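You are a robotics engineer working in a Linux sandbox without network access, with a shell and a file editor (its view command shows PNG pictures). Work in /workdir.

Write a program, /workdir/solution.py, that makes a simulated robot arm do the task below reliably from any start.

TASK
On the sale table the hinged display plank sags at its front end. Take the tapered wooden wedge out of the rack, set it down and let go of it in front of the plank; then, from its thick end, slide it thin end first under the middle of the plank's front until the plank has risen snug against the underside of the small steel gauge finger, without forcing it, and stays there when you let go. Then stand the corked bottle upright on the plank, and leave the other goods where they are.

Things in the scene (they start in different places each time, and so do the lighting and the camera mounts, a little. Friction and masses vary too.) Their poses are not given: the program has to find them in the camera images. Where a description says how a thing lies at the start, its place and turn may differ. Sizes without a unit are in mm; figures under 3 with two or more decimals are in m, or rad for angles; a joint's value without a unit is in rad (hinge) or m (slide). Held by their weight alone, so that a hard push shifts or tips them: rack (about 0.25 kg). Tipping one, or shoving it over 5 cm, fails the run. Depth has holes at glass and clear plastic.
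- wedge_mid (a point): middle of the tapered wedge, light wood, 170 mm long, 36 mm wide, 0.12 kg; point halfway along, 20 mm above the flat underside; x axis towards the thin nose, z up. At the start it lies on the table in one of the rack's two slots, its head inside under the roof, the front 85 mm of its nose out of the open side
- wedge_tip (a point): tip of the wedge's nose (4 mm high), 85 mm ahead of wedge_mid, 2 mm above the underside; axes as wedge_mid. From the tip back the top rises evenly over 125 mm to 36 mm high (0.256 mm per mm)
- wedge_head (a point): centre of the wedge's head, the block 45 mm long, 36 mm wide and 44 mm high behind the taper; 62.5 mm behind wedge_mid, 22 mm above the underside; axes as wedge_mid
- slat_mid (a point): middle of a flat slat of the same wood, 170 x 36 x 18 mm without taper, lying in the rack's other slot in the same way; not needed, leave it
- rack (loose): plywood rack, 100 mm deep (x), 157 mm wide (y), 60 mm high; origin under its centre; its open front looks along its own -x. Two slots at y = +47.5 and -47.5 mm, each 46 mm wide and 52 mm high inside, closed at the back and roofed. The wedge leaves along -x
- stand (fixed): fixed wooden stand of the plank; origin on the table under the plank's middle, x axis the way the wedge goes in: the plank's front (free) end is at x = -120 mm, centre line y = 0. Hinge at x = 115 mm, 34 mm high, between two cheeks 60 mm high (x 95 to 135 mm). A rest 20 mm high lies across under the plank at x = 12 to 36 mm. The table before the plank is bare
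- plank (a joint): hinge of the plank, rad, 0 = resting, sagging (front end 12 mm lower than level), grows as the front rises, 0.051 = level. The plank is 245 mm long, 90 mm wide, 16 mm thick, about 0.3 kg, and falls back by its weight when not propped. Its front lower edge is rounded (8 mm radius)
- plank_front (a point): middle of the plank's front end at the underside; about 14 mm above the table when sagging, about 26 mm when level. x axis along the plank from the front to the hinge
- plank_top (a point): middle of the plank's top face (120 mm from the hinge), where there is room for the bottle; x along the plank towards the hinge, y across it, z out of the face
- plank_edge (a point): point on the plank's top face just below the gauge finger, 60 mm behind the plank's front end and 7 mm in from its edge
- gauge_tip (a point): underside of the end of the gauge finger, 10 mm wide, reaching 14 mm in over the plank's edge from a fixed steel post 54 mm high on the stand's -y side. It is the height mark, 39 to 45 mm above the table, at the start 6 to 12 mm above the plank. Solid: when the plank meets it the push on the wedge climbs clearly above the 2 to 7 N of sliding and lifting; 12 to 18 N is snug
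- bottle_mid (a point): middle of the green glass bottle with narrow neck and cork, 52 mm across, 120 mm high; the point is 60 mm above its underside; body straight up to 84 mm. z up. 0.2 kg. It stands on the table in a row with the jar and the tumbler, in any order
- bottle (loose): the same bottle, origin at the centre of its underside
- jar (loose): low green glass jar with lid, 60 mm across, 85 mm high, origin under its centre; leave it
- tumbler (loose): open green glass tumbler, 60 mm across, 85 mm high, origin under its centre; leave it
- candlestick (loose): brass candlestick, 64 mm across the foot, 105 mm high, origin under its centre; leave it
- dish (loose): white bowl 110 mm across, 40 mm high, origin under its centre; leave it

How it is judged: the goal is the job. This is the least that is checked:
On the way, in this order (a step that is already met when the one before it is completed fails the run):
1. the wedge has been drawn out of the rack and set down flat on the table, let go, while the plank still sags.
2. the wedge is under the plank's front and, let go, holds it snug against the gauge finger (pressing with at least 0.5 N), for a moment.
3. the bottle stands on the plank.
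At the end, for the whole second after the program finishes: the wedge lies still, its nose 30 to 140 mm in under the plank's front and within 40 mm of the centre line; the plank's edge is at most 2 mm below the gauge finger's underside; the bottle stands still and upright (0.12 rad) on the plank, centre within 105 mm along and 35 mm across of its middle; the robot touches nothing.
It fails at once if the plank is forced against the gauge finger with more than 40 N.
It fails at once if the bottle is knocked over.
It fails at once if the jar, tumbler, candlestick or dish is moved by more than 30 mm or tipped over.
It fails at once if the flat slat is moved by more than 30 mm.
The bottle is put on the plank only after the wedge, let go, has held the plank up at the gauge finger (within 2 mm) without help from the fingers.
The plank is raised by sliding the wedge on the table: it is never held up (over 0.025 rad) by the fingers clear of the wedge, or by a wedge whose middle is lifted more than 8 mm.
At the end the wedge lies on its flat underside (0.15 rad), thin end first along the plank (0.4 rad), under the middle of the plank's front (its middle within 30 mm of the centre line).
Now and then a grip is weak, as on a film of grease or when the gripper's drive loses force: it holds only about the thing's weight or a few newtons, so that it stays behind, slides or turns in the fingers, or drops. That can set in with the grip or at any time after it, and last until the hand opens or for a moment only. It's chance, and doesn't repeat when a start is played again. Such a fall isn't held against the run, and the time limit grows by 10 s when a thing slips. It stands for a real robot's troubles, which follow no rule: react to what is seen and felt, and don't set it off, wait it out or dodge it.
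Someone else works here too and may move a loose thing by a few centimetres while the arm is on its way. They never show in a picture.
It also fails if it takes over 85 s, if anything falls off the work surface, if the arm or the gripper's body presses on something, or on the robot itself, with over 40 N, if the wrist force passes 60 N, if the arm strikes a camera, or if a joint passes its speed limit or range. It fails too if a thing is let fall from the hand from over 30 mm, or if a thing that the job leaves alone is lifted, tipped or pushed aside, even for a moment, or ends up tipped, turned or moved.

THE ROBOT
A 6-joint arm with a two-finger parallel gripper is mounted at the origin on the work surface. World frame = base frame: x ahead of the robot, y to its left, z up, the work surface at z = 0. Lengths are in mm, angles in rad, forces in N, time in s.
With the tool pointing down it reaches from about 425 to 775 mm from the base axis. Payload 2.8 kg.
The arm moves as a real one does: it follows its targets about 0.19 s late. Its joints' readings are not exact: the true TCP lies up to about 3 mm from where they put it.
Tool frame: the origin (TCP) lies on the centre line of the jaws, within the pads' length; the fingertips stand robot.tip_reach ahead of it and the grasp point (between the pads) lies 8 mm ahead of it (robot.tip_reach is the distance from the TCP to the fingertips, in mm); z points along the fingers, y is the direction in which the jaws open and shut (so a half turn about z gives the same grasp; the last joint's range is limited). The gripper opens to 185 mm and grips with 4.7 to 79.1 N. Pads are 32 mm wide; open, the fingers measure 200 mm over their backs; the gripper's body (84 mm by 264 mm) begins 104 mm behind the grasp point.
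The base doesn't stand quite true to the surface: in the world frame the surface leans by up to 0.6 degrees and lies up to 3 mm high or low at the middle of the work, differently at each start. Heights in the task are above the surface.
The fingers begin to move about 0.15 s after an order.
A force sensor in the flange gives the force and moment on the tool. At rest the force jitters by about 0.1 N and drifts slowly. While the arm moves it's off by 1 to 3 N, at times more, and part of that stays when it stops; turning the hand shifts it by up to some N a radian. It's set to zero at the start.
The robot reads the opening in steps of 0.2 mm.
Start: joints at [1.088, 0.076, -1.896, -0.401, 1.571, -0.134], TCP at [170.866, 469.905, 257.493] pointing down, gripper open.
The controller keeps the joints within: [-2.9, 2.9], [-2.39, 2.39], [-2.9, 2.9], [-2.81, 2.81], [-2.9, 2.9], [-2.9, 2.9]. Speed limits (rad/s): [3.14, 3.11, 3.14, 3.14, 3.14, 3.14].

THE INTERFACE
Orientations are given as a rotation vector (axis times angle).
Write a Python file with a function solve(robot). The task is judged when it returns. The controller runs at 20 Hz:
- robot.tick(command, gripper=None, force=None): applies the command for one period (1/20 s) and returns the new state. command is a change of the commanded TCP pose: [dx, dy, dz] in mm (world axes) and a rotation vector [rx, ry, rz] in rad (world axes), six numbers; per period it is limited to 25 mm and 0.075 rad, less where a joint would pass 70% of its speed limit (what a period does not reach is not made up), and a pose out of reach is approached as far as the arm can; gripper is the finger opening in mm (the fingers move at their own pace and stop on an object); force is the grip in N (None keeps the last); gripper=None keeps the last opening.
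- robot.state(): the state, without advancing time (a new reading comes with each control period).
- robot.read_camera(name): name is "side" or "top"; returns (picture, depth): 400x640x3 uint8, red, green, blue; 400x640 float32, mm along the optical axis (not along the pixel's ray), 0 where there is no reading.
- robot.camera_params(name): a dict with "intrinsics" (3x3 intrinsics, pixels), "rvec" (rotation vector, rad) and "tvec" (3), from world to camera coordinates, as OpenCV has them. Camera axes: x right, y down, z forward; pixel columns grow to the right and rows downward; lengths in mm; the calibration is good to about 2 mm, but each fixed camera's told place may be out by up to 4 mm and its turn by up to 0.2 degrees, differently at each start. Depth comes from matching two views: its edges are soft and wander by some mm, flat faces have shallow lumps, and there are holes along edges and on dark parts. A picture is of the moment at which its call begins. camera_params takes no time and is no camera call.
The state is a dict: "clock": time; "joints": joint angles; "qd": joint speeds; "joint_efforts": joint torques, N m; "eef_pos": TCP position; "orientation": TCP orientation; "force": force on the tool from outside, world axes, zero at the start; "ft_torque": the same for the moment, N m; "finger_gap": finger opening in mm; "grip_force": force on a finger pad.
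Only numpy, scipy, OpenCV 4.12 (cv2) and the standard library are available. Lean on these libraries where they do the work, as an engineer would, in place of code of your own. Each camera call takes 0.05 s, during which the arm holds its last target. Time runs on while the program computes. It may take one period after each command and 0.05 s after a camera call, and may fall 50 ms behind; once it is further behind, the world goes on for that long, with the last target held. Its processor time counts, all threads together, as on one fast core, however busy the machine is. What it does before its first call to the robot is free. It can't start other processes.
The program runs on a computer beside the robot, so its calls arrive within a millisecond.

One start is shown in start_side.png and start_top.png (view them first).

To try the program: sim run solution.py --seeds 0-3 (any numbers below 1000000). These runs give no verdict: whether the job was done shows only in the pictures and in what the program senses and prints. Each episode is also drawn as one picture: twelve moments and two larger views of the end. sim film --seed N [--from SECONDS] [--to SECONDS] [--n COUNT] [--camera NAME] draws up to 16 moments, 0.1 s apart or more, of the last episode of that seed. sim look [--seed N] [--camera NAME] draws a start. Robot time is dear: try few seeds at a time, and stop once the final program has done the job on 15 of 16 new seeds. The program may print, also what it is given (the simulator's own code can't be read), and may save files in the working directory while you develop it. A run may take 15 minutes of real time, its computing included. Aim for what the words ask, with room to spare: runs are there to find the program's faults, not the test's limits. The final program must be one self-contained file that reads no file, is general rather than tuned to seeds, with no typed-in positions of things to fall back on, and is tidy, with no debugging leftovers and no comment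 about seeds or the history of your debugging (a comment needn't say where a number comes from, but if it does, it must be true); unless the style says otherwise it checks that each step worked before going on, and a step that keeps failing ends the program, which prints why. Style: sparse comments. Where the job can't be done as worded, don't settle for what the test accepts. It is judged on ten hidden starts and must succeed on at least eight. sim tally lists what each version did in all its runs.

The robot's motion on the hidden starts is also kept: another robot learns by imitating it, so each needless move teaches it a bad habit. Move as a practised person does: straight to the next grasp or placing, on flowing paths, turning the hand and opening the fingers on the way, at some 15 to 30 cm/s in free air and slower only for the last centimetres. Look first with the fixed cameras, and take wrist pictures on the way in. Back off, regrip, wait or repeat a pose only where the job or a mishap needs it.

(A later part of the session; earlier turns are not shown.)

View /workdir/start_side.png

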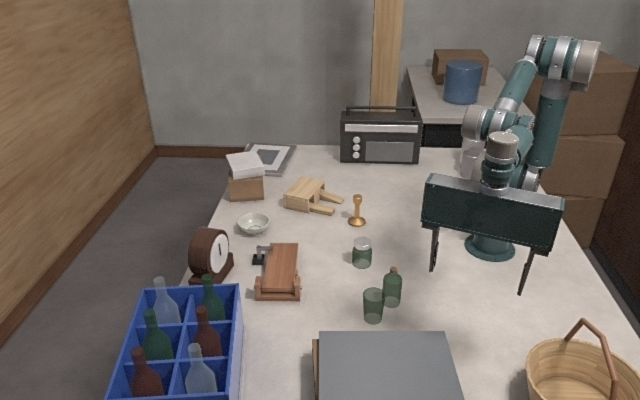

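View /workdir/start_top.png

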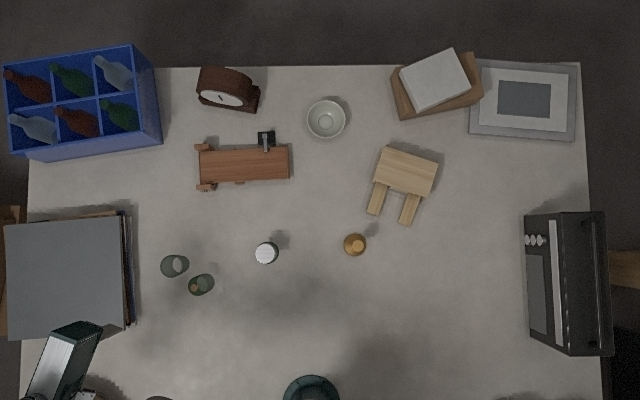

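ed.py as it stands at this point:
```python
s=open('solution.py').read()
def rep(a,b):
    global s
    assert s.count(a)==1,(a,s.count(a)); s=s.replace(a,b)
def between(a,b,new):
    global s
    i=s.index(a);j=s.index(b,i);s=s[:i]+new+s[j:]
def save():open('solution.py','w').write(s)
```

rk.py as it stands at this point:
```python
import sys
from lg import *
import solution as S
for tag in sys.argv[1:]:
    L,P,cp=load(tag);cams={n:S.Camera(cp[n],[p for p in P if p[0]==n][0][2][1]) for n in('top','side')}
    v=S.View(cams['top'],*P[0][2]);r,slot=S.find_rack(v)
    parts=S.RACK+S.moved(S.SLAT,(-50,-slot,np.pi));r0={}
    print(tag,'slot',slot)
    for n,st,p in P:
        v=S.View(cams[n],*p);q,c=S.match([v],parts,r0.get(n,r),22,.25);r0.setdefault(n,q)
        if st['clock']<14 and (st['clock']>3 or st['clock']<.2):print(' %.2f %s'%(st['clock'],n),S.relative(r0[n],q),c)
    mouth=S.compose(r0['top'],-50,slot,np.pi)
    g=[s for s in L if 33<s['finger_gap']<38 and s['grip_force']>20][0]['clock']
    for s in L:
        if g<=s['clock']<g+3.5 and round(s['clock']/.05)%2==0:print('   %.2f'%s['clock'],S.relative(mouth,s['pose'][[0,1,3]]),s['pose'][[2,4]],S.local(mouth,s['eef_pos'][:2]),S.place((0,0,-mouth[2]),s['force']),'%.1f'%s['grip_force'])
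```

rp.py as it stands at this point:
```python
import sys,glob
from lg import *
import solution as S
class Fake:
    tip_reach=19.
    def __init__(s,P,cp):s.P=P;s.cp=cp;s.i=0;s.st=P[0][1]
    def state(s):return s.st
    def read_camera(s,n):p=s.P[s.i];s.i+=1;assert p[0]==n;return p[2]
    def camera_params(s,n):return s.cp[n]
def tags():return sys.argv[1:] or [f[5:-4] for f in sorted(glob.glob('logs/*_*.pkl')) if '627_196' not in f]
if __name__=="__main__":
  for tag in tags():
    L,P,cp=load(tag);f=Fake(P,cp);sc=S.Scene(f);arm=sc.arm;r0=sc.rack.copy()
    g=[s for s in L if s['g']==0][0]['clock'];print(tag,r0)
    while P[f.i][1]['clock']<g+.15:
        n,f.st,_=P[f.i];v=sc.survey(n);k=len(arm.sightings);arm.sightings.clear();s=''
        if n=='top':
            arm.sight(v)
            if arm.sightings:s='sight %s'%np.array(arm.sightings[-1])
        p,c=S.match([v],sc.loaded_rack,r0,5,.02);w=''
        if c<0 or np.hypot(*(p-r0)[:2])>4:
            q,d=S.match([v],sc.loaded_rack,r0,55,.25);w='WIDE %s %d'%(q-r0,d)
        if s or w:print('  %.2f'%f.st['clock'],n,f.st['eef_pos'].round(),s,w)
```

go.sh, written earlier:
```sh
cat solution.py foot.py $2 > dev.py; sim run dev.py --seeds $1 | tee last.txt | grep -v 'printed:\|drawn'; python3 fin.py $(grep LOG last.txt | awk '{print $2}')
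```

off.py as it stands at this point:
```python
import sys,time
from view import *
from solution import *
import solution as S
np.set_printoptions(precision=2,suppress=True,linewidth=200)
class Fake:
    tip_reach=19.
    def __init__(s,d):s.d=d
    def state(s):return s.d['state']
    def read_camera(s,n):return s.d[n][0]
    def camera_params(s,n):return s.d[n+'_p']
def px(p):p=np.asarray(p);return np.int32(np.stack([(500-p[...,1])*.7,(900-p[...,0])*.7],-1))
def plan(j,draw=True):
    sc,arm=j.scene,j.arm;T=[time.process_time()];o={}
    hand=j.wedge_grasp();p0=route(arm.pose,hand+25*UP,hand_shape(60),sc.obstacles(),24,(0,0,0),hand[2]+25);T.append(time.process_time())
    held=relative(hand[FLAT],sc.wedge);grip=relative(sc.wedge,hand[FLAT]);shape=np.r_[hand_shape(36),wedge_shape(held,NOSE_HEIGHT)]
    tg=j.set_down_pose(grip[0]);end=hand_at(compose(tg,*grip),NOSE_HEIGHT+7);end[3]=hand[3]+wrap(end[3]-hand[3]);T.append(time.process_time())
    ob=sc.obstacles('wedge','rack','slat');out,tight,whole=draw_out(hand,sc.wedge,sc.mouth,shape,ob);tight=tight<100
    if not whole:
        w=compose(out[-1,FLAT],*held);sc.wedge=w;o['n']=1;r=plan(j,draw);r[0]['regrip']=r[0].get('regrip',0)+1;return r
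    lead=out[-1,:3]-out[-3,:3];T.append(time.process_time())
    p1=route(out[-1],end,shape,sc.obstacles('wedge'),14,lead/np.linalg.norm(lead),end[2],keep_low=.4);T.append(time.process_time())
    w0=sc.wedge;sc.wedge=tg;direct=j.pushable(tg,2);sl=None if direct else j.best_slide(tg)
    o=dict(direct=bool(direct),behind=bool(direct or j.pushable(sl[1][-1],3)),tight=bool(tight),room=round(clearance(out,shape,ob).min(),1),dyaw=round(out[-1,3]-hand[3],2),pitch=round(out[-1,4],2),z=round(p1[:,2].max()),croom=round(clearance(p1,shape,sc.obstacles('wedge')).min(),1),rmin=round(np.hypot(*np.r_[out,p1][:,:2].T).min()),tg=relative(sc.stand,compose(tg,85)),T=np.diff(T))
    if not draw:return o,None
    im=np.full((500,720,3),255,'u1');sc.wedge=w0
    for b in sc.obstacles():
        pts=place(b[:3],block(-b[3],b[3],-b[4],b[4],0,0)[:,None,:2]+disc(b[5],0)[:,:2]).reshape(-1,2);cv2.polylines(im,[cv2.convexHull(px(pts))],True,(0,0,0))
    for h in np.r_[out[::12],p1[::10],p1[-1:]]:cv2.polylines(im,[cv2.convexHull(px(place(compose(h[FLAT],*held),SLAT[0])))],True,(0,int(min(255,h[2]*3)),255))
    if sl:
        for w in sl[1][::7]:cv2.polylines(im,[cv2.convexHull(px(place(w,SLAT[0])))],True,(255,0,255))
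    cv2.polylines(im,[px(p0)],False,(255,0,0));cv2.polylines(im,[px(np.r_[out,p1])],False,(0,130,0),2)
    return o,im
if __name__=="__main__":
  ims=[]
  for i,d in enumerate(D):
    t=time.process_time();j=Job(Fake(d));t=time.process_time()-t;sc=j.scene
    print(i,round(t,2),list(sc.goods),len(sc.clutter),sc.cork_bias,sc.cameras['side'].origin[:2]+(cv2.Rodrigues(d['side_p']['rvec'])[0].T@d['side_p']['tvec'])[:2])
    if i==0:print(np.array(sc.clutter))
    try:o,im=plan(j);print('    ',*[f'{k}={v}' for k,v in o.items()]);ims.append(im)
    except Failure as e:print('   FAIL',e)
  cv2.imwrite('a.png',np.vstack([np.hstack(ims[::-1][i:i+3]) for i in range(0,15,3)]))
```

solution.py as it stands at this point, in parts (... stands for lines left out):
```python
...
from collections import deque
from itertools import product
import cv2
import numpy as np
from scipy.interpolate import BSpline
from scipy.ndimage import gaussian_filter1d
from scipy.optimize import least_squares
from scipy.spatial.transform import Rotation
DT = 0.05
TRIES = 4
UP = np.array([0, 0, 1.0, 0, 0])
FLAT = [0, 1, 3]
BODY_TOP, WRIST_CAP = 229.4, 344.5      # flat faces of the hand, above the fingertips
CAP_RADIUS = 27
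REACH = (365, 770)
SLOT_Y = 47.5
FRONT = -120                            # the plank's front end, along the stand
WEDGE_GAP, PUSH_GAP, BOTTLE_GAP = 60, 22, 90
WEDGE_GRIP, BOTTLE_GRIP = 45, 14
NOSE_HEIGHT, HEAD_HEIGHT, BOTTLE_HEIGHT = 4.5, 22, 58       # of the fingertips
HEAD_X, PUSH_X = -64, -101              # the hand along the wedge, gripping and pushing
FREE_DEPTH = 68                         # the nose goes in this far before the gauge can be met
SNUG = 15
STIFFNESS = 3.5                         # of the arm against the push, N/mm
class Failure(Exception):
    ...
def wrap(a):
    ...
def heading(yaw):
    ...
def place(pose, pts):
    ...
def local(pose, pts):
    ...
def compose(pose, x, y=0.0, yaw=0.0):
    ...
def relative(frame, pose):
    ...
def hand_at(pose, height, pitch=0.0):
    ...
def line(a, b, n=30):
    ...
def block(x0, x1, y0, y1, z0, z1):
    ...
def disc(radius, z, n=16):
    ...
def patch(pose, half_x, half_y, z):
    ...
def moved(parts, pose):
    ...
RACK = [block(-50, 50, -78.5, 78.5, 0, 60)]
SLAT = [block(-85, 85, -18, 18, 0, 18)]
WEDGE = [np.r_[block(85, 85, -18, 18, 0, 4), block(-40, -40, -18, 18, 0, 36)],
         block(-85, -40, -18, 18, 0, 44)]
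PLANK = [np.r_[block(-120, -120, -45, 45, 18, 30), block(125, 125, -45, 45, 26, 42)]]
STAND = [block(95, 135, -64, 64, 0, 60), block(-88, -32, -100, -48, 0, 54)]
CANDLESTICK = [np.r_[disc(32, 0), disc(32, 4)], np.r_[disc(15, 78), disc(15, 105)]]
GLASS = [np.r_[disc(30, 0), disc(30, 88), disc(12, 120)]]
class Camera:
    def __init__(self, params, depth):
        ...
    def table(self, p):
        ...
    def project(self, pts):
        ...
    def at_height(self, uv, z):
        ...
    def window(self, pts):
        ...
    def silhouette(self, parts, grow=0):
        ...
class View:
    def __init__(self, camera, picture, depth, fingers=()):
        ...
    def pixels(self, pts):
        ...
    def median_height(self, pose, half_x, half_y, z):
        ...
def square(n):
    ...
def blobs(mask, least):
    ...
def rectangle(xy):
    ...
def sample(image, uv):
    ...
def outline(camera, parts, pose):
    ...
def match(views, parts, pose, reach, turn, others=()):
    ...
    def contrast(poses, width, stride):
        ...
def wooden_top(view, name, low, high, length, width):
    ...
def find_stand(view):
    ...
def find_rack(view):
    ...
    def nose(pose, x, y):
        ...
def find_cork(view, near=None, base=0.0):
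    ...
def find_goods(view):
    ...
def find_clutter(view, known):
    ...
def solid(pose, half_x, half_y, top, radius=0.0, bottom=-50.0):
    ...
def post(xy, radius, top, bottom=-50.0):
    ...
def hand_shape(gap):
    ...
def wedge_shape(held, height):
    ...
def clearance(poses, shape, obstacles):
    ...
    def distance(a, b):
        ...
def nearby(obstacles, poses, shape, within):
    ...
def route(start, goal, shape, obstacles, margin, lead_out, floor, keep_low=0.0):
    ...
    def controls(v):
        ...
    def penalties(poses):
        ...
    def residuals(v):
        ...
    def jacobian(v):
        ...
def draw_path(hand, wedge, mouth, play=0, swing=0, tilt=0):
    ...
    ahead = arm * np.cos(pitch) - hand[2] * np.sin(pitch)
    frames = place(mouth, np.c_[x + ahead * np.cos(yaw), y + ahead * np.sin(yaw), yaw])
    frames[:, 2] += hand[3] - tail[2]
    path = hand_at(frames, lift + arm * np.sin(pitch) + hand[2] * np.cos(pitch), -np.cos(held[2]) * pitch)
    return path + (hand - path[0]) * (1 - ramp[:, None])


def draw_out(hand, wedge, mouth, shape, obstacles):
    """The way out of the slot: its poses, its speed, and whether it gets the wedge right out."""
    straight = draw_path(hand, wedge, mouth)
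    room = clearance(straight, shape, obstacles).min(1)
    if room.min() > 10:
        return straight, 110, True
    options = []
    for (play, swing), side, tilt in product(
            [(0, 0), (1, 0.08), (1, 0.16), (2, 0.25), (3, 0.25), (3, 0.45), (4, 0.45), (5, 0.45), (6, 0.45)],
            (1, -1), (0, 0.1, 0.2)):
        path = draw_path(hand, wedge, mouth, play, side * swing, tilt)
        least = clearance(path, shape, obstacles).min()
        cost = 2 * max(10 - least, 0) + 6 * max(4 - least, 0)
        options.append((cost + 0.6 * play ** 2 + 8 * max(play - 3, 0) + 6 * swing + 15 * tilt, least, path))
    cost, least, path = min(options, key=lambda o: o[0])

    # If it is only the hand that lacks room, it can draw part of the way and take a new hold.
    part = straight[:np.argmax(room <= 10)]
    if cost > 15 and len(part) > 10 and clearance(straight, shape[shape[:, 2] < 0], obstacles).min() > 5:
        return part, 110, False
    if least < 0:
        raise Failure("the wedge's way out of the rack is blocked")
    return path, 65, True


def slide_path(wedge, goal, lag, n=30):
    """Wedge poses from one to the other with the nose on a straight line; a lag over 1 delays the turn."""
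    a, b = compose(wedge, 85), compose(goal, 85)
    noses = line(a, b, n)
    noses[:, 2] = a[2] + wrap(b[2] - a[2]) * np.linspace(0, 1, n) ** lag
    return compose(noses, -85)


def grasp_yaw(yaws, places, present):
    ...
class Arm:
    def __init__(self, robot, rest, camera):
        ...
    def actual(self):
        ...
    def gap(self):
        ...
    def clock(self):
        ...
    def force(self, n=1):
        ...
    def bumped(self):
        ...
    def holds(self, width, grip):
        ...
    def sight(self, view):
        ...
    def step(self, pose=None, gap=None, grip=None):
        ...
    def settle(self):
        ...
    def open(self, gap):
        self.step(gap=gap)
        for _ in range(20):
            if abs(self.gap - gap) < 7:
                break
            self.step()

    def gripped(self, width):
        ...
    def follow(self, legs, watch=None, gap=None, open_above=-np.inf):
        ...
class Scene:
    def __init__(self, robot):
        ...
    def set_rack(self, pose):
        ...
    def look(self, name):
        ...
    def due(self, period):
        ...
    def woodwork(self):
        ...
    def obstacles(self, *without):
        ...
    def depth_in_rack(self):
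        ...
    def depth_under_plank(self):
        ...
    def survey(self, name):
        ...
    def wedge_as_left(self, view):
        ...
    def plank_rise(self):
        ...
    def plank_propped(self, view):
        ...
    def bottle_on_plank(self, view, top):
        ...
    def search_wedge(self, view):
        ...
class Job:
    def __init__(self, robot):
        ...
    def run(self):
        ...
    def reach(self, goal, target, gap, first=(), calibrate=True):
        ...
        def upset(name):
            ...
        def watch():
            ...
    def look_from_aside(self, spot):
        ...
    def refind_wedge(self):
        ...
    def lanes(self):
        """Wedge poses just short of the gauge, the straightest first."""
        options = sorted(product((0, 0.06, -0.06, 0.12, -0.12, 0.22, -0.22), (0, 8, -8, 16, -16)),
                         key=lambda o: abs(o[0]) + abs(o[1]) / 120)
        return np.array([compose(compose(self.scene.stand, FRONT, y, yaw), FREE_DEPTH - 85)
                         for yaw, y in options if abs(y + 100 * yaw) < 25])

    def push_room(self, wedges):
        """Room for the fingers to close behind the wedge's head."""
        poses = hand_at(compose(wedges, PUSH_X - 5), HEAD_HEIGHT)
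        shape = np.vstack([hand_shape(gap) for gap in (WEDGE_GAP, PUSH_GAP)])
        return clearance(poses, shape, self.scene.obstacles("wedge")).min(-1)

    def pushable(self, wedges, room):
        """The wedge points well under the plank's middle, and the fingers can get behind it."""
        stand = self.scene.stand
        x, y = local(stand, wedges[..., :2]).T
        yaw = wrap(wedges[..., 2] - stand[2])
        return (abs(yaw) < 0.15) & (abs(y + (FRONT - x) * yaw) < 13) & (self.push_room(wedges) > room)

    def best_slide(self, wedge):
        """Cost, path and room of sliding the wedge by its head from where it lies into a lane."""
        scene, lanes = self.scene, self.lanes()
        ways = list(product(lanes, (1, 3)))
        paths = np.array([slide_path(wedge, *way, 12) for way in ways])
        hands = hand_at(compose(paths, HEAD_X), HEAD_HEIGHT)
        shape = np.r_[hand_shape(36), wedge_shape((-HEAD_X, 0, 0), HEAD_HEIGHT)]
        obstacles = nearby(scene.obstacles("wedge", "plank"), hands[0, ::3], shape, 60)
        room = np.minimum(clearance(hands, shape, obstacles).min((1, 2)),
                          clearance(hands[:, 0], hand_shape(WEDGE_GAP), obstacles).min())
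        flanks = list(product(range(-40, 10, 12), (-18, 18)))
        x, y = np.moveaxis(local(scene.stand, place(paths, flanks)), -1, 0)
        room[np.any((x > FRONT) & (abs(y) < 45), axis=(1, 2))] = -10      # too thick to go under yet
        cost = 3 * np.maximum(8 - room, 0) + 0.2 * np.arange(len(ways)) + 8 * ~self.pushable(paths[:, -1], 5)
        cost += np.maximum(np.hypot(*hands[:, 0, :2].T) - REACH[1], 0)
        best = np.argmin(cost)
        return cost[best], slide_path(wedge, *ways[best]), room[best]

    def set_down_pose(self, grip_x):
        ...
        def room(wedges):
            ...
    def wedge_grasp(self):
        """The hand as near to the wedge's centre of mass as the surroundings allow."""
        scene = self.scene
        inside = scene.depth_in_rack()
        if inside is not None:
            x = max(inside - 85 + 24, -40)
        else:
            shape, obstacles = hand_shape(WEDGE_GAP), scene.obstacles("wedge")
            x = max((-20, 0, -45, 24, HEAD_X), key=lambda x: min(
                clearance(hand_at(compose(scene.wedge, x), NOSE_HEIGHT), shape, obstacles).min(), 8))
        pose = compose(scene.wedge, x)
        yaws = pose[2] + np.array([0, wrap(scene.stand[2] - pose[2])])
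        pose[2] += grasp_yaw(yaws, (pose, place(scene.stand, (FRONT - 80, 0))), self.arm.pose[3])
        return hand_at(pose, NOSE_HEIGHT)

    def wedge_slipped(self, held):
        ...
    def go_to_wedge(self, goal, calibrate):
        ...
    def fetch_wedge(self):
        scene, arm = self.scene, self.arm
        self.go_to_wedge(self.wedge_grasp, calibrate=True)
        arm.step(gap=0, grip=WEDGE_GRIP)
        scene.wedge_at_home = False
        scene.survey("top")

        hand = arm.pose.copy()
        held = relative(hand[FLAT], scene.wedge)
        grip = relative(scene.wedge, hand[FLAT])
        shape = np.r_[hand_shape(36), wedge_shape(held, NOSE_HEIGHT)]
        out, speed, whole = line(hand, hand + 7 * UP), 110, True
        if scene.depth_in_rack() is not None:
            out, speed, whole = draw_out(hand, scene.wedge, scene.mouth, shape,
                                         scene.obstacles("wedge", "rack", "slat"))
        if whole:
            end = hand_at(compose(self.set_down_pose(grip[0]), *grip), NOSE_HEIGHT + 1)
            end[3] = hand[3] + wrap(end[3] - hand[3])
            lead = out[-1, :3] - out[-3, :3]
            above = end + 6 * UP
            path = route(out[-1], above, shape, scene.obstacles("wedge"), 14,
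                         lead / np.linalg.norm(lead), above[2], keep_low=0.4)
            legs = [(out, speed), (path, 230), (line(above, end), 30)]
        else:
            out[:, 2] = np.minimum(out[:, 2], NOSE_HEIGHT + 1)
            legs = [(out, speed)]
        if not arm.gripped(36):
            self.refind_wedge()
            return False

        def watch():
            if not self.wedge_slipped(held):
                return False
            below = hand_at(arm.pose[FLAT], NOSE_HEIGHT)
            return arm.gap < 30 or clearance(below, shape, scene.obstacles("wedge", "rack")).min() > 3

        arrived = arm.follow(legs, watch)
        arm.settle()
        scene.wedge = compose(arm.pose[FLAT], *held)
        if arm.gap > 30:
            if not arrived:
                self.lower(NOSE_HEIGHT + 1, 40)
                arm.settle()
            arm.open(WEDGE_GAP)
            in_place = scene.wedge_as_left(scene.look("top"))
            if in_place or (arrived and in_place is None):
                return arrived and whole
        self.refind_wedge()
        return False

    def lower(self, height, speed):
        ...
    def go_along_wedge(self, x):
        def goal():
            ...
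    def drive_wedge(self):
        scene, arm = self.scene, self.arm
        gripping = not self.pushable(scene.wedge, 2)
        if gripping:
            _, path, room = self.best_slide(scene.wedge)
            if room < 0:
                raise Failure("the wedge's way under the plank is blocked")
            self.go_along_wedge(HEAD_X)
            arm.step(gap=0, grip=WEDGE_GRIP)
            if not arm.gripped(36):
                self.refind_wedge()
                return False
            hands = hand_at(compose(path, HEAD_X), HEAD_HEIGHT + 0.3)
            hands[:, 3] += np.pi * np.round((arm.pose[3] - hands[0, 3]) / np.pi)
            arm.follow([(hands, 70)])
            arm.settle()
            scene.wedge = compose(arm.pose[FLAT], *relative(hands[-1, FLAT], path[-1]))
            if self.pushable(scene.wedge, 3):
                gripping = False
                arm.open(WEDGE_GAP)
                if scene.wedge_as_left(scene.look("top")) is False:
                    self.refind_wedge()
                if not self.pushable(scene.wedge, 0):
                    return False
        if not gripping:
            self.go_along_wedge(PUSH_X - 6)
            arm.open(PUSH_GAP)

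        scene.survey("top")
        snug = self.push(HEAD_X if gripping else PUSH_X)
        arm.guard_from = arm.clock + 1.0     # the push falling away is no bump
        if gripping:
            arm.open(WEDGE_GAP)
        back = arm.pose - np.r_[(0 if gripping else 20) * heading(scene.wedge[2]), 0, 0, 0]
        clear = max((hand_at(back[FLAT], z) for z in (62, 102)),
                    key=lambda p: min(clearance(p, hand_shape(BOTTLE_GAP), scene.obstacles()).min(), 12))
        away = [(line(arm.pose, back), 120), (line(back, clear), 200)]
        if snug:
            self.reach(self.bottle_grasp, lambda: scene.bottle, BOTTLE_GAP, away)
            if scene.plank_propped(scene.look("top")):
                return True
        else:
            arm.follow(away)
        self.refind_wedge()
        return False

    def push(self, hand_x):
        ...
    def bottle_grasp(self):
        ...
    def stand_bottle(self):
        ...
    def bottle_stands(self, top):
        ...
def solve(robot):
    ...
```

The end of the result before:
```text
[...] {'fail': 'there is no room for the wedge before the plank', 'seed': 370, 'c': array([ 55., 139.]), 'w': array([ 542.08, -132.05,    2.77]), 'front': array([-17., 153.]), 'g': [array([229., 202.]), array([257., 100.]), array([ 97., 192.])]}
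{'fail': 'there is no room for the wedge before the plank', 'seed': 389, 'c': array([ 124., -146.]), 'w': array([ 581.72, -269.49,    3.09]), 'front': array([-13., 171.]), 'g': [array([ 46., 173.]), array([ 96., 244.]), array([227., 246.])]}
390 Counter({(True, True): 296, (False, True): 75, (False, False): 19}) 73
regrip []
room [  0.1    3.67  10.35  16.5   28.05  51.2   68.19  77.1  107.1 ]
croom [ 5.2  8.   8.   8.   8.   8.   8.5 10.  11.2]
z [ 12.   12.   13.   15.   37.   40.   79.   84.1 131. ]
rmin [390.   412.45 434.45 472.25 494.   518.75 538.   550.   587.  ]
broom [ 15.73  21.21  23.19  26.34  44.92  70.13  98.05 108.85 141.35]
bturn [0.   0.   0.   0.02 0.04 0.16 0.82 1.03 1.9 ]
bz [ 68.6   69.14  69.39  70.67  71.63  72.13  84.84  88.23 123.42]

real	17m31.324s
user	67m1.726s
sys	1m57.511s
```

```bash
cd /workdir && python3 - <<'E'
from ed import *
between('def draw_out(','def slide_path(','''def draw_out(hand, wedge, mouth, shape, obstacles):
    """Poses and speed of the way out of the slot: straight, unless something stands there."""
    straight = draw_path(hand, wedge, mouth)
    if clearance(straight, shape, obstacles).min() > 10:
        return straight, 110
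    options = []
    for (play, swing), side, tilt in product(
            [(0, 0), (1, 0.08), (1, 0.16), (2, 0.25), (3, 0.25), (3, 0.45), (4, 0.45), (5, 0.45), (6, 0.45)],
            (1, -1), (0, 0.1, 0.2)):
        path = draw_path(hand, wedge, mouth, play, side * swing, tilt)
        room = clearance(path, shape, obstacles).min()
        cost = 2 * max(10 - room, 0) + 6 * max(4 - room, 0)
        options.append((cost + 0.6 * play ** 2 + 8 * max(play - 3, 0) + 6 * swing + 15 * tilt, room, path))
    _, room, path = min(options, key=lambda o: o[0])
    if room < 0:
        raise Failure("the wedge's way out of the rack is blocked")
    return path, 65


''')
rep('x = max(inside - 85 + 24, -40)','x = max(inside - 85 + 24, -20)')
between('''        out, speed, whole = line(hand''','''        if not arm.gripped(36):
            self.refind_wedge()
            return False

        def watch''','''        end = hand_at(compose(self.set_down_pose(grip[0]), *grip), NOSE_HEIGHT + 1)
        end[3] = hand[3] + wrap(end[3] - hand[3])
        if scene.depth_in_rack() is None:
            out, speed = line(hand, hand + 7 * UP), 110
        else:
            out, speed = draw_out(hand, scene.wedge, scene.mouth, shape, scene.obstacles("wedge", "rack", "slat"))
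        lead = out[-1, :3] - out[-3, :3]
        above = end + 6 * UP
        path = route(out[-1], above, shape, scene.obstacles("wedge"), 14,
                     lead / np.linalg.norm(lead), above[2], keep_low=0.4)
''')
rep("arm.follow(legs, watch)\n        arm.settle()\n        scene.wedge = compose(arm.pose[FLAT], *held)","arm.follow([(out, speed), (path, 230), (line(above, end), 30)], watch)\n        arm.settle()\n        scene.wedge = compose(arm.pose[FLAT], *held)")
rep("return arrived and whole","return arrived")
save()
s=open('off.py').read()
i=s.index("out,tight,whole");j=s.index("    lead=")
s=s[:i]+"out,tight=draw_out(hand,sc.wedge,sc.mouth,shape,ob);tight=tight<100\n"+s[j:]
open('off.py','w').write(s)
E
sh go.sh 11; sim tally | tail -2; python3 rk.py 657_116 656_116 2>/dev/null | head -75
```

```text
seed 11: ran (14.28 s, 0.43 s of it while the program computed)
  peaks (forces smoothed over 0.04 s; joint_speed as a share of its limit): {'wrist_N': 5.07, 'joint_speed': 0.39}
    Stopped: there is no clear way for the hand
    LOG 524_72
    0.17 stand [524.02  72.26   1.39] rack [ 570.82 -199.45    0.09] 47.5 bottle [303.8  370.49]
    0.17-3.83 reach -> None off [ 5.    1.   -4.59]
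    4.06-4.21 gripped -> True 35.776
    9.66-9.66 wedge_as_left -> True 
    0.17-9.66 fetch_wedge -> True wedge@stand [-215.76   35.      0.  ] depth -10.8
    10.51-10.86 gripped -> True 35.776
    12.76-12.76 wedge_as_left -> None 
1 run
524_72 t=12.7 wedge [-131.65   -0.57   -0.3 ] 9 plank front height [31.3 36.7]
version 15, dev.py: 1 runs, on seeds 11; peak wrist force 5 N, highest fall 0 mm, largest shift of a thing to be left alone 0 mm
The program as it stands hasn't run.
657_116 slot -47.5
 0.00 top [0. 0. 0.] 93
 0.05 side [0. 0. 0.] 61
 3.14 side [ 0.5 -0.9  0. ] 57
 3.44 top [ 1.2  -0.46 -0.02] 79
 3.59 top [0. 0. 0.] 78
 3.89 side [0.31 1.99 0.01] 53
 4.19 top [ 0.82  0.22 -0.02] 69
 4.49 side [0.87 0.48 0.  ] 54
 4.79 top [1.2  0.93 0.01] 60
 4.89 side [2.8  3.23 0.05] 45
 4.99 top [0.01 0.94 0.01] 59
 5.41 side [2.4  0.85 0.03] 46
 5.66 side [2.8  3.23 0.05] 45
 5.91 side [1.43 1.63 0.03] 48
 6.16 side [1.1  0.13 0.01] 50
 6.41 side [0.35 0.84 0.01] 53
 6.66 side [1.26 2.93 0.04] 53
 6.91 side [-0.59  0.84 -0.  ] 54
 7.16 side [-0.1   1.12  0.01] 54
 7.41 side [-2.42  4.37  0.04] 55
 7.66 side [-8.87  4.49  0.08] 58
 7.91 side [-13.52   4.16   0.1 ] 57
 8.16 side [-13.6    3.87   0.1 ] 58
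 8.41 top [-12.35   4.75   0.09] 89
 8.66 top [-10.27   6.87   0.1 ] 92
 8.91 top [-8.91  8.64  0.11] 83
 9.16 top [-8.09  9.27  0.11] 67
 9.41 top [-2.18 10.5   0.03] 36
 9.66 top [-0.59  7.77 -0.04] 32
 9.91 top [-2.12  8.86 -0.01] 30
 10.16 top [-1.59  6.25  0.01] 35
 10.41 top [-4.79  8.48  0.04] 50
 10.66 top [-7.61  9.5   0.09] 58
 10.91 top [-6.64  9.21  0.08] 62
 11.16 top [-4.63  6.8   0.06] 73
 11.41 top [-1.89  7.53  0.02] 79
 11.66 top [-1.33  8.42 -0.  ] 76
 11.91 top [-2.15  8.85  0.01] 73
 12.46 top [-2.15  8.85  0.01] 71
 13.91 top [-1.83  8.73 -0.03] 24
   5.31 [21.47 -3.4   3.14] [4.5 0. ] [24.   0.4] [4.37 4.05 2.57] 44.8
   5.41 [21.94 -3.21  3.14] [4.89 0.  ] [23.95  0.41] [4.69 4.11 4.94] 44.8
   5.51 [23.98 -2.38 -3.13] [6.57 0.01] [23.94  0.42] [4.86 3.92 5.03] 44.8
   5.61 [28.12 -0.87 -3.12] [9.3  0.03] [24.59  0.63] [-0.17  3.69 10.67] 44.8
   5.81 [34.48  1.   -3.08] [12.63  0.06] [30.93  2.65] [1.29 4.45 3.7 ] 45.0
   5.91 [37.42  1.71 -3.06] [14.2   0.08] [34.01  3.65] [1.41 4.4  2.92] 45.0
   6.01 [39.49  2.16 -3.05] [15.33  0.09] [36.94  4.51] [1.41 4.07 1.72] 45.0
   6.11 [42.77  2.82 -3.02] [17.12  0.1 ] [39.72  5.21] [1.17 4.39 2.57] 45.0
   6.31 [51.48  5.23 -2.99] [18.06  0.11] [45.02  7.11] [ 1.47  5.32 -0.66] 45.0
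   6.41 [56.26  7.03 -2.97] [18.11  0.11] [46.34  8.04] [ 1.01  4.81 -1.29] 45.0
   6.51 [59.37  8.46 -2.95] [18.5   0.12] [52.45  8.84] [ 1.79  3.88 -1.71] 45.0
   6.61 [63.53 10.91 -2.93] [19.92  0.13] [57.91 10.05] [ 2.27  4.39 -2.45] 45.0
   6.81 [68.31 15.01 -2.89] [22.55  0.15] [63.38 14.1 ] [ 1.69  4.21 -1.13] 45.0
   6.91 [69.98 17.12 -2.87] [23.9   0.17] [68.51 15.81] [ 1.87  4.83 -1.69] 45.0
   7.01 [71.02 18.77 -2.85] [24.8   0.17] [70.72 17.69] [ 2.14  4.55 -1.24] 45.0
   7.11 [72.57 21.77 -2.82] [25.43  0.18] [71.59 19.7 ] [ 1.22  4.36 -2.44] 45.0
   7.31 [74.21 26.79 -2.77] [25.44  0.18] [72.74 24.3 ] [ 1.65  4.05 -2.74] 45.0
   7.41 [74.61 29.29 -2.74] [25.44  0.18] [73.   26.99] [ 1.42  3.86 -2.79] 45.0
   7.51 [74.78 31.15 -2.72] [25.44  0.18] [72.94 29.71] [ 1.07  4.14 -3.04] 45.0
   7.61 [77.36 34.62 -2.7 ] [25.44  0.18] [73.65 31.88] [ 1.01  3.39 -2.82] 45.0
   7.81 [88.67 40.29 -2.7 ] [25.44  0.18] [78.61 36.96] [ 0.99  3.2  -1.99] 45.0
   7.91 [94.54 43.1  -2.7 ] [25.44  0.18] [83.54 39.74] [ 1.05  3.08 -2.15] 45.0
   8.01 [98.93 45.2  -2.7 ] [25.44  0.18] [89.99 42.83] [ 1.54  3.96 -1.84] 45.0
   8.11 [106.12  48.6   -2.7 ] [25.51  0.18] [94.89 45.34] [ 1.09  3.11 -1.77] 45.0
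   8.31 [108.84  46.81  -2.64] [31.58  0.18] [106.42  50.52] [ 1.54  4.14 -1.76] 45.0
   8.41 [107.38  41.69  -2.56] [37.9   0.18] [108.73  51.  ] [ 1.97  4.31 -3.09] 45.0
   8.51 [105.57  36.11  -2.5 ] [42.66  0.18] [107.86  49.8 ] [ 2.04  4.37 -2.52] 45.0
   8.61 [101.6   24.86  -2.38] [48.54  0.17] [106.23  45.78] [ 2.09  5.28 -3.38] 45.0
```

```bash
cd /workdir && export OMP_NUM_THREADS=1 OPENBLAS_NUM_THREADS=1 && python3 - <<'E'
import sys;sys.argv=sys.argv[:1]
from rp import *
from solution import *
L,P,cp=load('524_72');j=Job(Fake(P,cp));sc=j.scene
show('524_72',10.8,14.3,4)
h=L[-1]['pose'];w=compose(h[FLAT],0,0,np.pi);w=compose(w,64);sc.wedge=w;print(relative(sc.stand,w),relative(sc.stand,sc.rack),j.push_room(w))
g=hand_at(compose(h[FLAT],43),22);ob=sc.obstacles('plank');c=clearance(line(h,g),hand_shape(60),ob);print(c.min(1));print(np.array(ob)[c.argmin(1)[[0,15,-1]]])
print(clearance(h,hand_shape(60),sc.obstacles()))
crops('524_72',9,14.3,None,'a.png',50)
E
```

View /workdir/a.png

```text
10.81 [ 439.75 -196.79   22.     -1.75    0.  ] [ 444.94 -194.81   41.01] [ 0.42  4.76 -1.15] [-0.03 -0.01 -0.  ] 35.8 44.9
11.01 [ 442.67 -191.33   22.3    -1.76    0.  ] [ 444.86 -194.94   41.05] [ 0.55  4.79 -1.35] [-0.06  0.01  0.02] 35.8 44.9
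11.21 [ 448.92 -179.62   22.3    -1.78    0.  ] [ 448.03 -189.85   41.46] [ 0.27  3.87 -1.15] [-0.11  0.04 -0.  ] 35.8 44.9
11.41 [ 455.16 -167.89   22.3    -1.8     0.  ] [ 454.81 -177.63   42.09] [-0.09  4.38 -1.14] [-0.07  0.02  0.01] 35.8 44.9
11.61 [ 461.39 -156.16   22.3    -1.82    0.  ] [ 461.64 -165.51   42.92] [ 0.52  4.39 -1.31] [-0.08  0.01  0.  ] 35.8 44.9
11.81 [ 467.6  -144.41   22.3    -1.84    0.  ] [ 467.75 -153.59   42.48] [ 0.82  4.27 -0.55] [-0.08  0.02  0.02] 35.8 44.9
12.01 [ 473.82 -132.65   22.3    -1.85    0.  ] [ 473.52 -141.72   41.54] [ 0.21  3.66 -2.2 ] [-0.49  0.11  0.02] 35.8 44.9
12.21 [ 478.69 -123.41   22.3    -1.87    0.  ] [ 479.64 -130.07   41.32] [ 0.16  3.41 -2.06] [-0.41  0.11  0.03] 35.8 44.9
12.41 [ 478.78 -123.22   22.3    -1.87    0.  ] [ 483.4  -122.86   41.29] [ 0.49  3.67 -1.78] [-0.36  0.09  0.03] 35.8 44.9
12.61 [ 478.78 -123.22   22.3    -1.87    0.  ] [ 483.96 -121.97   41.35] [ 0.52  4.19 -0.3 ] [-0.02  0.03  0.01] 39.9 0.0
[-136.88    2.04   -0.12] [-259.04  -94.45   -1.3 ] 9.572746276855469
[-1.91 -2.29 -3.66 -4.8  -4.23 -3.67 -3.1  -2.53 -1.96 -1.4  -0.83 -0.26  0.31  0.87  1.44  2.01  2.58  3.14  3.71  4.28  4.85  5.42  5.98  6.55  7.12  7.69  8.25  8.82  9.39  9.96]
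[[ 570.82 -199.45    0.09   50.     78.5     0.    -50.     60.  ]
 [ 570.82 -199.45    0.09   50.     78.5     0.    -50.     60.  ]
 [ 570.82 -199.45    0.09   50.     78.5     0.    -50.     60.  ]]
[ -1.91  85.02  11.    11.    59.43 245.86 103.55 410.01 423.71 190.47 520.01 341.87 151.04 543.44 414.33 249.33  66.95  76.07  46.32  42.77 167.62]
```

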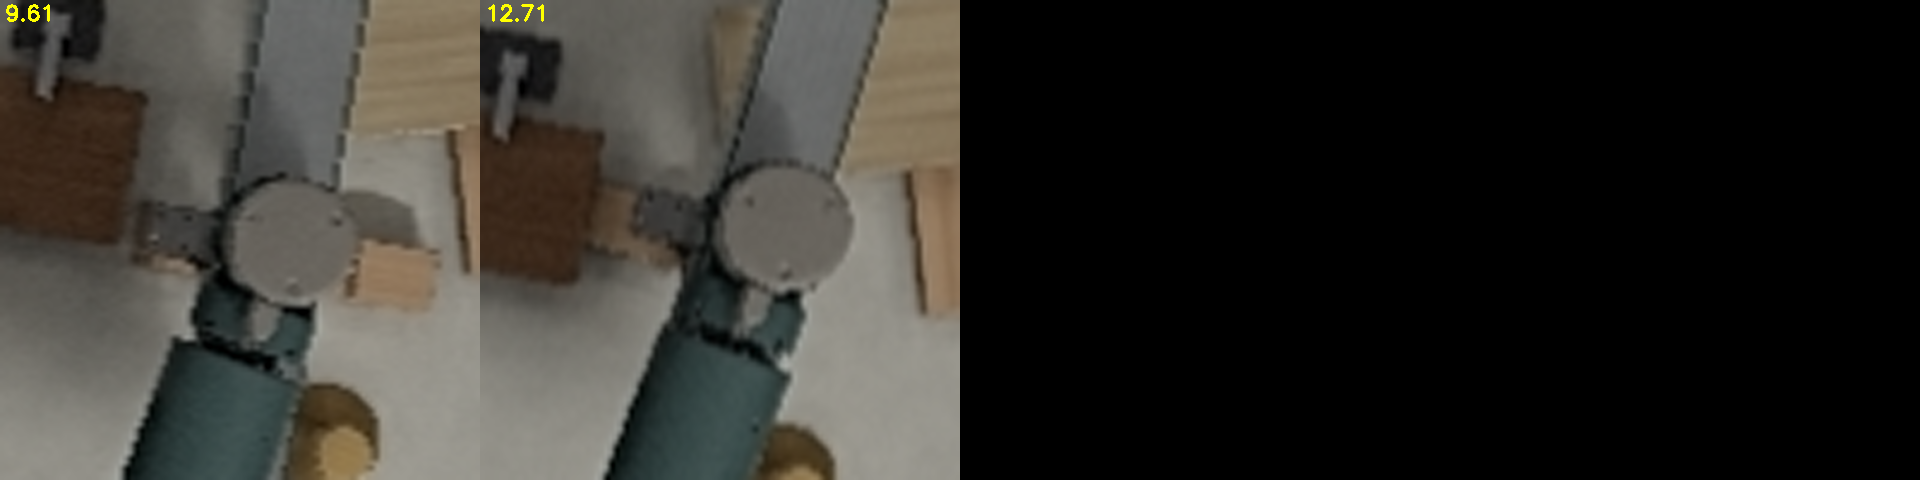

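```bash
cd /workdir && export OMP_NUM_THREADS=1 OPENBLAS_NUM_THREADS=1 && python3 - <<'E'
from ed import *
rep('WEDGE_GAP, PUSH_GAP, BOTTLE_GAP = 60, 22, 90','WEDGE_GAP, NARROW_GAP, PUSH_GAP, BOTTLE_GAP = 60, 48, 22, 90')
between('    def push_room(','    def pushable(','''    def push_room(self, wedges):
        """Room for the open fingers to pass the wedge's head and close behind it."""
        obstacles = self.scene.obstacles("wedge", "plank")
        stages = [(HEAD_X, WEDGE_GAP), (-85, WEDGE_GAP), (PUSH_X - 6, WEDGE_GAP), (PUSH_X - 6, PUSH_GAP)]
        return np.min([clearance(hand_at(compose(wedges, x), HEAD_HEIGHT), hand_shape(gap), obstacles).min(-1)
                       for x, gap in stages], axis=0)

''')
rep('''        room = np.minimum(clearance(hands, shape, obstacles).min((1, 2)),
                          clearance(hands[:, 0], hand_shape(WEDGE_GAP), obstacles).min())
''','''        room = clearance(hands, shape, obstacles).min((1, 2))
        for end, x, gap in ((0, 0, WEDGE_GAP), (-1, 10, NARROW_GAP), (-1, 35, NARROW_GAP)):
            opened = hand_at(compose(paths[:, end], HEAD_X + x), HEAD_HEIGHT)
            room = np.minimum(room, clearance(opened, hand_shape(gap), obstacles).min(1))
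''')
rep('''        if gripping:
            arm.open(WEDGE_GAP)
        back''','''        if gripping:
            arm.open(NARROW_GAP)
        back''')
rep("if abs(self.gap - gap) < 7:","if abs(self.gap - gap) < 6:")
save()
E
python3 off.py | grep -v '^ \[\|^\[\[\|jar' | cut -c1-150; time timeout 900 python3 mc.py | cut -c1-200
```

```text
     direct=True behind=True tight=False room=16.5 dyaw=0.0 pitch=0.0 z=37 croom=8.0 rmin=455 tg=[-130.    0.    0.] T=[0.04 0.01 0.   0.72]
     direct=True behind=True tight=False room=16.5 dyaw=0.0 pitch=0.0 z=28 croom=8.0 rmin=429 tg=[-130.    0.    0.] T=[0.11 0.01 0.   0.51]
     direct=True behind=True tight=False room=27.9 dyaw=0.0 pitch=0.0 z=29 croom=8.0 rmin=534 tg=[-129.93   -9.2     0.12] T=[0.03 0.01 0.   0.47]
     direct=True behind=True tight=False room=16.5 dyaw=0.0 pitch=0.0 z=38 croom=8.0 rmin=453 tg=[-130.    0.    0.] T=[0.03 0.01 0.   0.5 ]
     direct=False behind=True tight=True room=13.4 dyaw=0.25 pitch=0.0 z=29 croom=8.7 rmin=424 tg=[-140.89   -0.      0.65] T=[0.05 0.19 0.13 0.59]
     direct=True behind=True tight=False room=30.8 dyaw=0.0 pitch=0.0 z=37 croom=8.0 rmin=428 tg=[-130.    0.    0.] T=[0.06 0.01 0.   0.52]
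     direct=True behind=True tight=True room=5.8 dyaw=0.45 pitch=0.1 z=46 croom=10.0 rmin=455 tg=[-130.   -0.    0.] T=[0.03 0.01 0.11 0.39]
   FAIL the wedge's way out of the rack is blocked
     direct=True behind=True tight=True room=15.3 dyaw=0.25 pitch=0.2 z=51 croom=10.0 rmin=524 tg=[-130.    0.    0.] T=[0.06 0.01 0.13 0.47]
     direct=True behind=True tight=False room=16.3 dyaw=0.0 pitch=0.0 z=18 croom=8.0 rmin=475 tg=[-130.    0.    0.] T=[0.05 0.01 0.   0.42]
     direct=False behind=True tight=False room=63.2 dyaw=0.0 pitch=0.0 z=13 croom=8.0 rmin=509 tg=[-138.94    0.     -0.52] T=[0.04 0.13 0.   0.31]
     direct=False behind=True tight=True room=10.9 dyaw=0.16 pitch=0.2 z=54 croom=10.4 rmin=441 tg=[-132.33   15.     -0.13] T=[0.05 0.46 0.11 0.28]
     direct=True behind=True tight=False room=22.3 dyaw=0.0 pitch=0.0 z=38 croom=8.0 rmin=501 tg=[-130.    0.    0.] T=[0.04 0.01 0.   0.54]
     direct=True behind=True tight=True room=16.7 dyaw=-0.08 pitch=0.0 z=37 croom=8.2 rmin=528 tg=[-130.   -0.    0.] T=[0.31 0.01 0.13 0.35]
     direct=False behind=True tight=False room=93.0 dyaw=0.0 pitch=0.0 z=14 croom=8.0 rmin=522 tg=[-130.    0.    0.] T=[0.02 0.06 0.   0.19]
     direct=False behind=False tight=False room=23.1 dyaw=0.0 pitch=0.0 z=82 croom=8.0 rmin=506 tg=[-145.52    0.      1.04] T=[0.03 0.75 0.   0.44]
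{'fail': "the wedge's way out of the rack is blocked", 'seed': 13, 'c': array([ -45., -357.]), 'w': array([ 517.35, -452.7 ,    3.41]), 'front': array([140., 443.]), 'g': [array([-32., 129.]), array([
{'fail': 'there is no room for the wedge before the plank', 'seed': 16, 'c': array([ 169., -131.]), 'w': array([ 589.96, -245.34,    3.13]), 'front': array([ 14., 179.]), 'g': [array([170., 150.]), ar
{'fail': "the wedge's way out of the rack is blocked", 'seed': 58, 'c': array([  97., -268.]), 'w': array([ 535.96, -457.56,    3.18]), 'front': array([ 67., 453.]), 'g': [array([-127.,  147.]), array
{'fail': 'there is no room for the wedge before the plank', 'seed': 61, 'c': array([83., 11.]), 'w': array([ 587.62, -159.02,    3.33]), 'front': array([ -1., 151.]), 'g': [array([ 91., 160.]), array(
{'fail': "the wedge's way out of the rack is blocked", 'seed': 93, 'c': array([ -15., -285.]), 'w': array([ 569.37, -456.88,    3.42]), 'front': array([181., 432.]), 'g': [array([174., 358.]), array([
{'fail': 'there is no room for the wedge before the plank', 'seed': 153, 'c': array([  4., -88.]), 'w': array([ 502.47, -210.39,    3.29]), 'front': array([ 19., 345.]), 'g': [array([ 39., 148.]), arr
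{'fail': 'there is no room for the wedge before the plank', 'seed': 266, 'c': array([81.,  5.]), 'w': array([ 570.63, -146.36,    3.1 ]), 'front': array([  9., 149.]), 'g': [array([325., 237.]), array
{'fail': 'there is no room for the wedge before the plank', 'seed': 292, 'c': array([85., 62.]), 'w': array([ 551.58, -159.56,    2.94]), 'front': array([-28., 165.]), 'g': [array([257., 145.]), array
{'fail': 'there is no room for the wedge before the plank', 'seed': 370, 'c': array([ 55., 139.]), 'w': array([ 542.08, -132.05,    2.77]), 'front': array([-17., 153.]), 'g': [array([229., 202.]), arr
{'fail': 'there is no room for the wedge before the plank', 'seed': 389, 'c': array([ 124., -146.]), 'w': array([ 581.72, -269.49,    3.09]), 'front': array([-13., 171.]), 'g': [array([ 46., 173.]), a
390 Counter({(True, True): 295, (False, True): 69, (False, False): 26}) 73
regrip []
room [  0.1    3.67  10.35  16.5   28.05  51.2   68.19  77.1  107.1 ]
croom [ 5.2  8.   8.   8.   8.   8.   8.5 10.  11.2]
z [ 12.   12.   13.   15.   37.   40.   79.   84.1 138. ]
rmin [390.   412.45 434.45 472.   494.   518.75 538.   550.   587.  ]
broom [ 15.73  21.21  23.19  26.34  44.92  70.13  98.05 108.85 141.35]
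bturn [0.   0.   0.   0.02 0.04 0.16 0.82 1.03 1.9 ]
bz [ 68.6   69.14  69.39  70.67  71.63  72.13  84.84  88.23 123.42]

real	1m36.123s
user	5m12.101s
sys	0m28.657s
```

```bash
cd /workdir && sh go.sh 11,12,101,103; sim tally | tail -2
```

View /workdir/a.png

```text
seed 11: ran (40.28 s, 0.53 s of it while the program computed)
  peaks (forces smoothed over 0.04 s; joint_speed as a share of its limit): {'wrist_N': 39.38, 'joint_speed': 0.39}
    LOG 524_72
    0.22 stand [524.02  72.26   1.39] rack [ 570.82 -199.45    0.09] 47.5 bottle [303.8  370.49]
    0.22-3.87 reach -> None off [ 4.    0.   -4.77]
    4.27-4.37 gripped -> True 35.776
    9.82-9.82 wedge_as_left -> True 
    0.22-9.82 fetch_wedge -> True wedge@stand [-218.97   35.      0.  ] depth -14.0
    10.67-11.02 gripped -> True 35.776
    12.62-14.52 push -> True wedge@stand [-122.44   16.      0.  ] depth 82.6
    14.77-18.02 reach -> None off [ 2.    5.   -4.62]
    18.07-18.07 plank_propped -> True 
    9.82-18.07 drive_wedge -> True wedge@stand [-122.44   16.      0.  ] depth 82.6
    18.12-18.52 gripped -> True 51.772
    19.07-19.92 lower -> False [304.18 371.35  63.36  -1.42  -0.  ]
    18.07-23.87 stand_bottle -> False [442.68  83.49 181.31  -1.41  -0.  ]
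    23.87-25.87 reach -> None off [ 1.    5.   -4.49]
    25.92-26.32 gripped -> True 51.256
    26.82-26.82 bumped -> True [-2.62 -1.75 12.12]
    27.97-28.47 lower -> True [305.3  372.06  85.62  -1.42   0.01]
    28.97-28.97 bumped -> True [  1.99   0.59 -30.83]
    23.87-31.32 stand_bottle -> False [441.96  84.2  180.74  -1.42  -0.  ]
    31.32-33.32 reach -> None off [ 1.    5.   -4.39]
    33.37-33.77 gripped -> True 51.256
    37.02-37.52 lower -> True [524.7   72.6  100.77  -1.42  -0.  ]
    31.32-38.87 stand_bottle -> True [523.77  72.58 174.61  -1.42  -0.  ]
    DONE
seed 12: ran (27.01 s, 0.51 s of it while the program computed)
  peaks (forces smoothed over 0.04 s; joint_speed as a share of its limit): {'wrist_N': 13.95, 'joint_speed': 0.36}
    LOG 558_80
    0.23 stand [558.4   80.37   1.44] rack [ 600.74 -363.36    0.25] -47.5 bottle [505.92 317.2 ]
    0.23-4.82 reach -> None off [-0.2   0.    1.63]
    5.11-5.21 gripped -> True 35.776
    10.36-10.36 wedge_as_left -> True 
    0.23-10.36 fetch_wedge -> True wedge@stand [-217.57    0.      0.  ] depth -12.6
    11.81-16.66 push -> True wedge@stand [-107.08    0.      0.  ] depth 97.9
    16.66-20.51 reach -> None off [-2.    0.    0.66]
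    20.56-20.56 plank_propped -> True 
    10.36-20.56 drive_wedge -> True wedge@stand [-107.08    0.      0.  ] depth 97.9
    20.61-21.01 gripped -> True 51.772
    23.66-24.26 lower -> True [559.18  80.77 102.28  -0.04  -0.  ]
    20.56-25.61 stand_bottle -> True [558.22  80.75 176.55  -0.04  -0.  ]
    DONE
seed 101: ran (28.53 s, 0.38 s of it while the program computed)
  peaks (forces smoothed over 0.04 s; joint_speed as a share of its limit): {'wrist_N': 14.08, 'joint_speed': 0.38}
    LOG 658_112
    0.27 stand [658.6  112.67   1.6 ] rack [ 672.3  -304.23    0.5 ] 47.5 bottle [401.4  378.82]
    0.27-4.42 reach -> None off [0.   1.   2.14]
    4.63-4.83 gripped -> True 35.776
    9.48-9.48 wedge_as_left -> True 
    0.27-9.48 fetch_wedge -> True wedge@stand [-215.85   -0.      0.  ] depth -10.9
    10.33-10.68 gripped -> True 35.948
    12.43-12.43 wedge_as_left -> None 
    13.43-17.73 push -> True wedge@stand [-101.06   -0.      0.  ] depth 103.9
    17.73-21.18 reach -> None off [-1.    2.    2.19]
    21.23-21.23 plank_propped -> True 
    9.48-21.23 drive_wedge -> True wedge@stand [-101.06   -0.      0.  ] depth 103.9
    21.28-21.68 gripped -> True 51.772
    24.93-25.78 lower -> True [659.36 113.08 101.74  -1.54  -0.  ]
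    21.23-27.13 stand_bottle -> True [658.6  113.01 177.34  -1.54  -0.  ]
    DONE
seed 103: ran (36.63 s, 1.68 s of it while the program computed)
  peaks (forces smoothed over 0.04 s; joint_speed as a share of its limit): {'wrist_N': 3.83, 'joint_speed': 0.28}; upsets: ['bottle was moved 18 mm at 10.6 s']
    Stopped: could not set the wedge down before the plank in 4 tries
    LOG 589_80
    0.28 stand [589.48  80.21   1.71] rack [ 633.51 -218.65   -0.13] -47.5 bottle [483.03 313.88]
    0.28-4.33 reach -> None off [ 0.   -5.    1.35]
    4.83-4.92 gripped -> True 35.776
    8.72-8.72 wedge_as_left -> False 
    11.62 top sees bottle [482.96 313.7 ] -> [482.7  296.01]
    8.72-11.62 refind_wedge -> None wedge@stand [-188.53  -73.58    1.04] depth -25.2
    0.28-11.62 fetch_wedge -> False wedge@stand [-188.53  -73.58    1.04] depth -25.2
    11.62-14.28 reach -> None off [ 0.   -5.    1.16]
    14.86-14.96 gripped -> True 35.948
    16.66-16.66 wedge_as_left -> False 
    16.66-19.81 refind_wedge -> None wedge@stand [-179.75  -78.85    1.18] depth -27.1
    11.62-19.81 fetch_wedge -> False wedge@stand [-179.75  -78.85    1.18] depth -27.1
    19.81-22.41 reach -> None off [ 0.  -5.5  1.2]
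    22.73-22.82 gripped -> True 35.776
    24.43-24.43 wedge_as_left -> False 
    24.43-27.48 refind_wedge -> None wedge@stand [-179.88  -78.53    1.17] depth -26.4
    19.81-27.48 fetch_wedge -> False wedge@stand [-179.88  -78.53    1.17] depth -26.4
    27.48-30.07 reach -> None off [ 0.   -5.    1.07]
    30.39-30.49 gripped -> True 35.776
    32.09-32.09 wedge_as_left -> False 
    32.09-35.14 refind_wedge -> None wedge@stand [-179.72  -78.78    1.17] depth -26.9
    27.48-35.14 fetch_wedge -> False wedge@stand [-179.72  -78.78    1.17] depth -26.9
4 run
524_72 t=18.0 wedge [-122.5    16.59   -0.02] 30 plank front height [31.3 39.6]
558_80 t=20.5 wedge [-105.89    2.62   -0.  ] 26 plank front height [32.4 43.5]
658_112 t=21.2 wedge [-104.86   -3.62   -0.04] 24 plank front height [31.6 44. ]
589_80 t=35.1 wedge [-86.18 -28.08  -0.18] -1 plank front height [31.6 31.3]
version 16, dev.py: 4 runs, on seeds 11-12,101,103; peak wrist force 39 N, highest fall 0 mm, largest shift of a thing to be left alone 0 mm
The program as it stands hasn't run.
```

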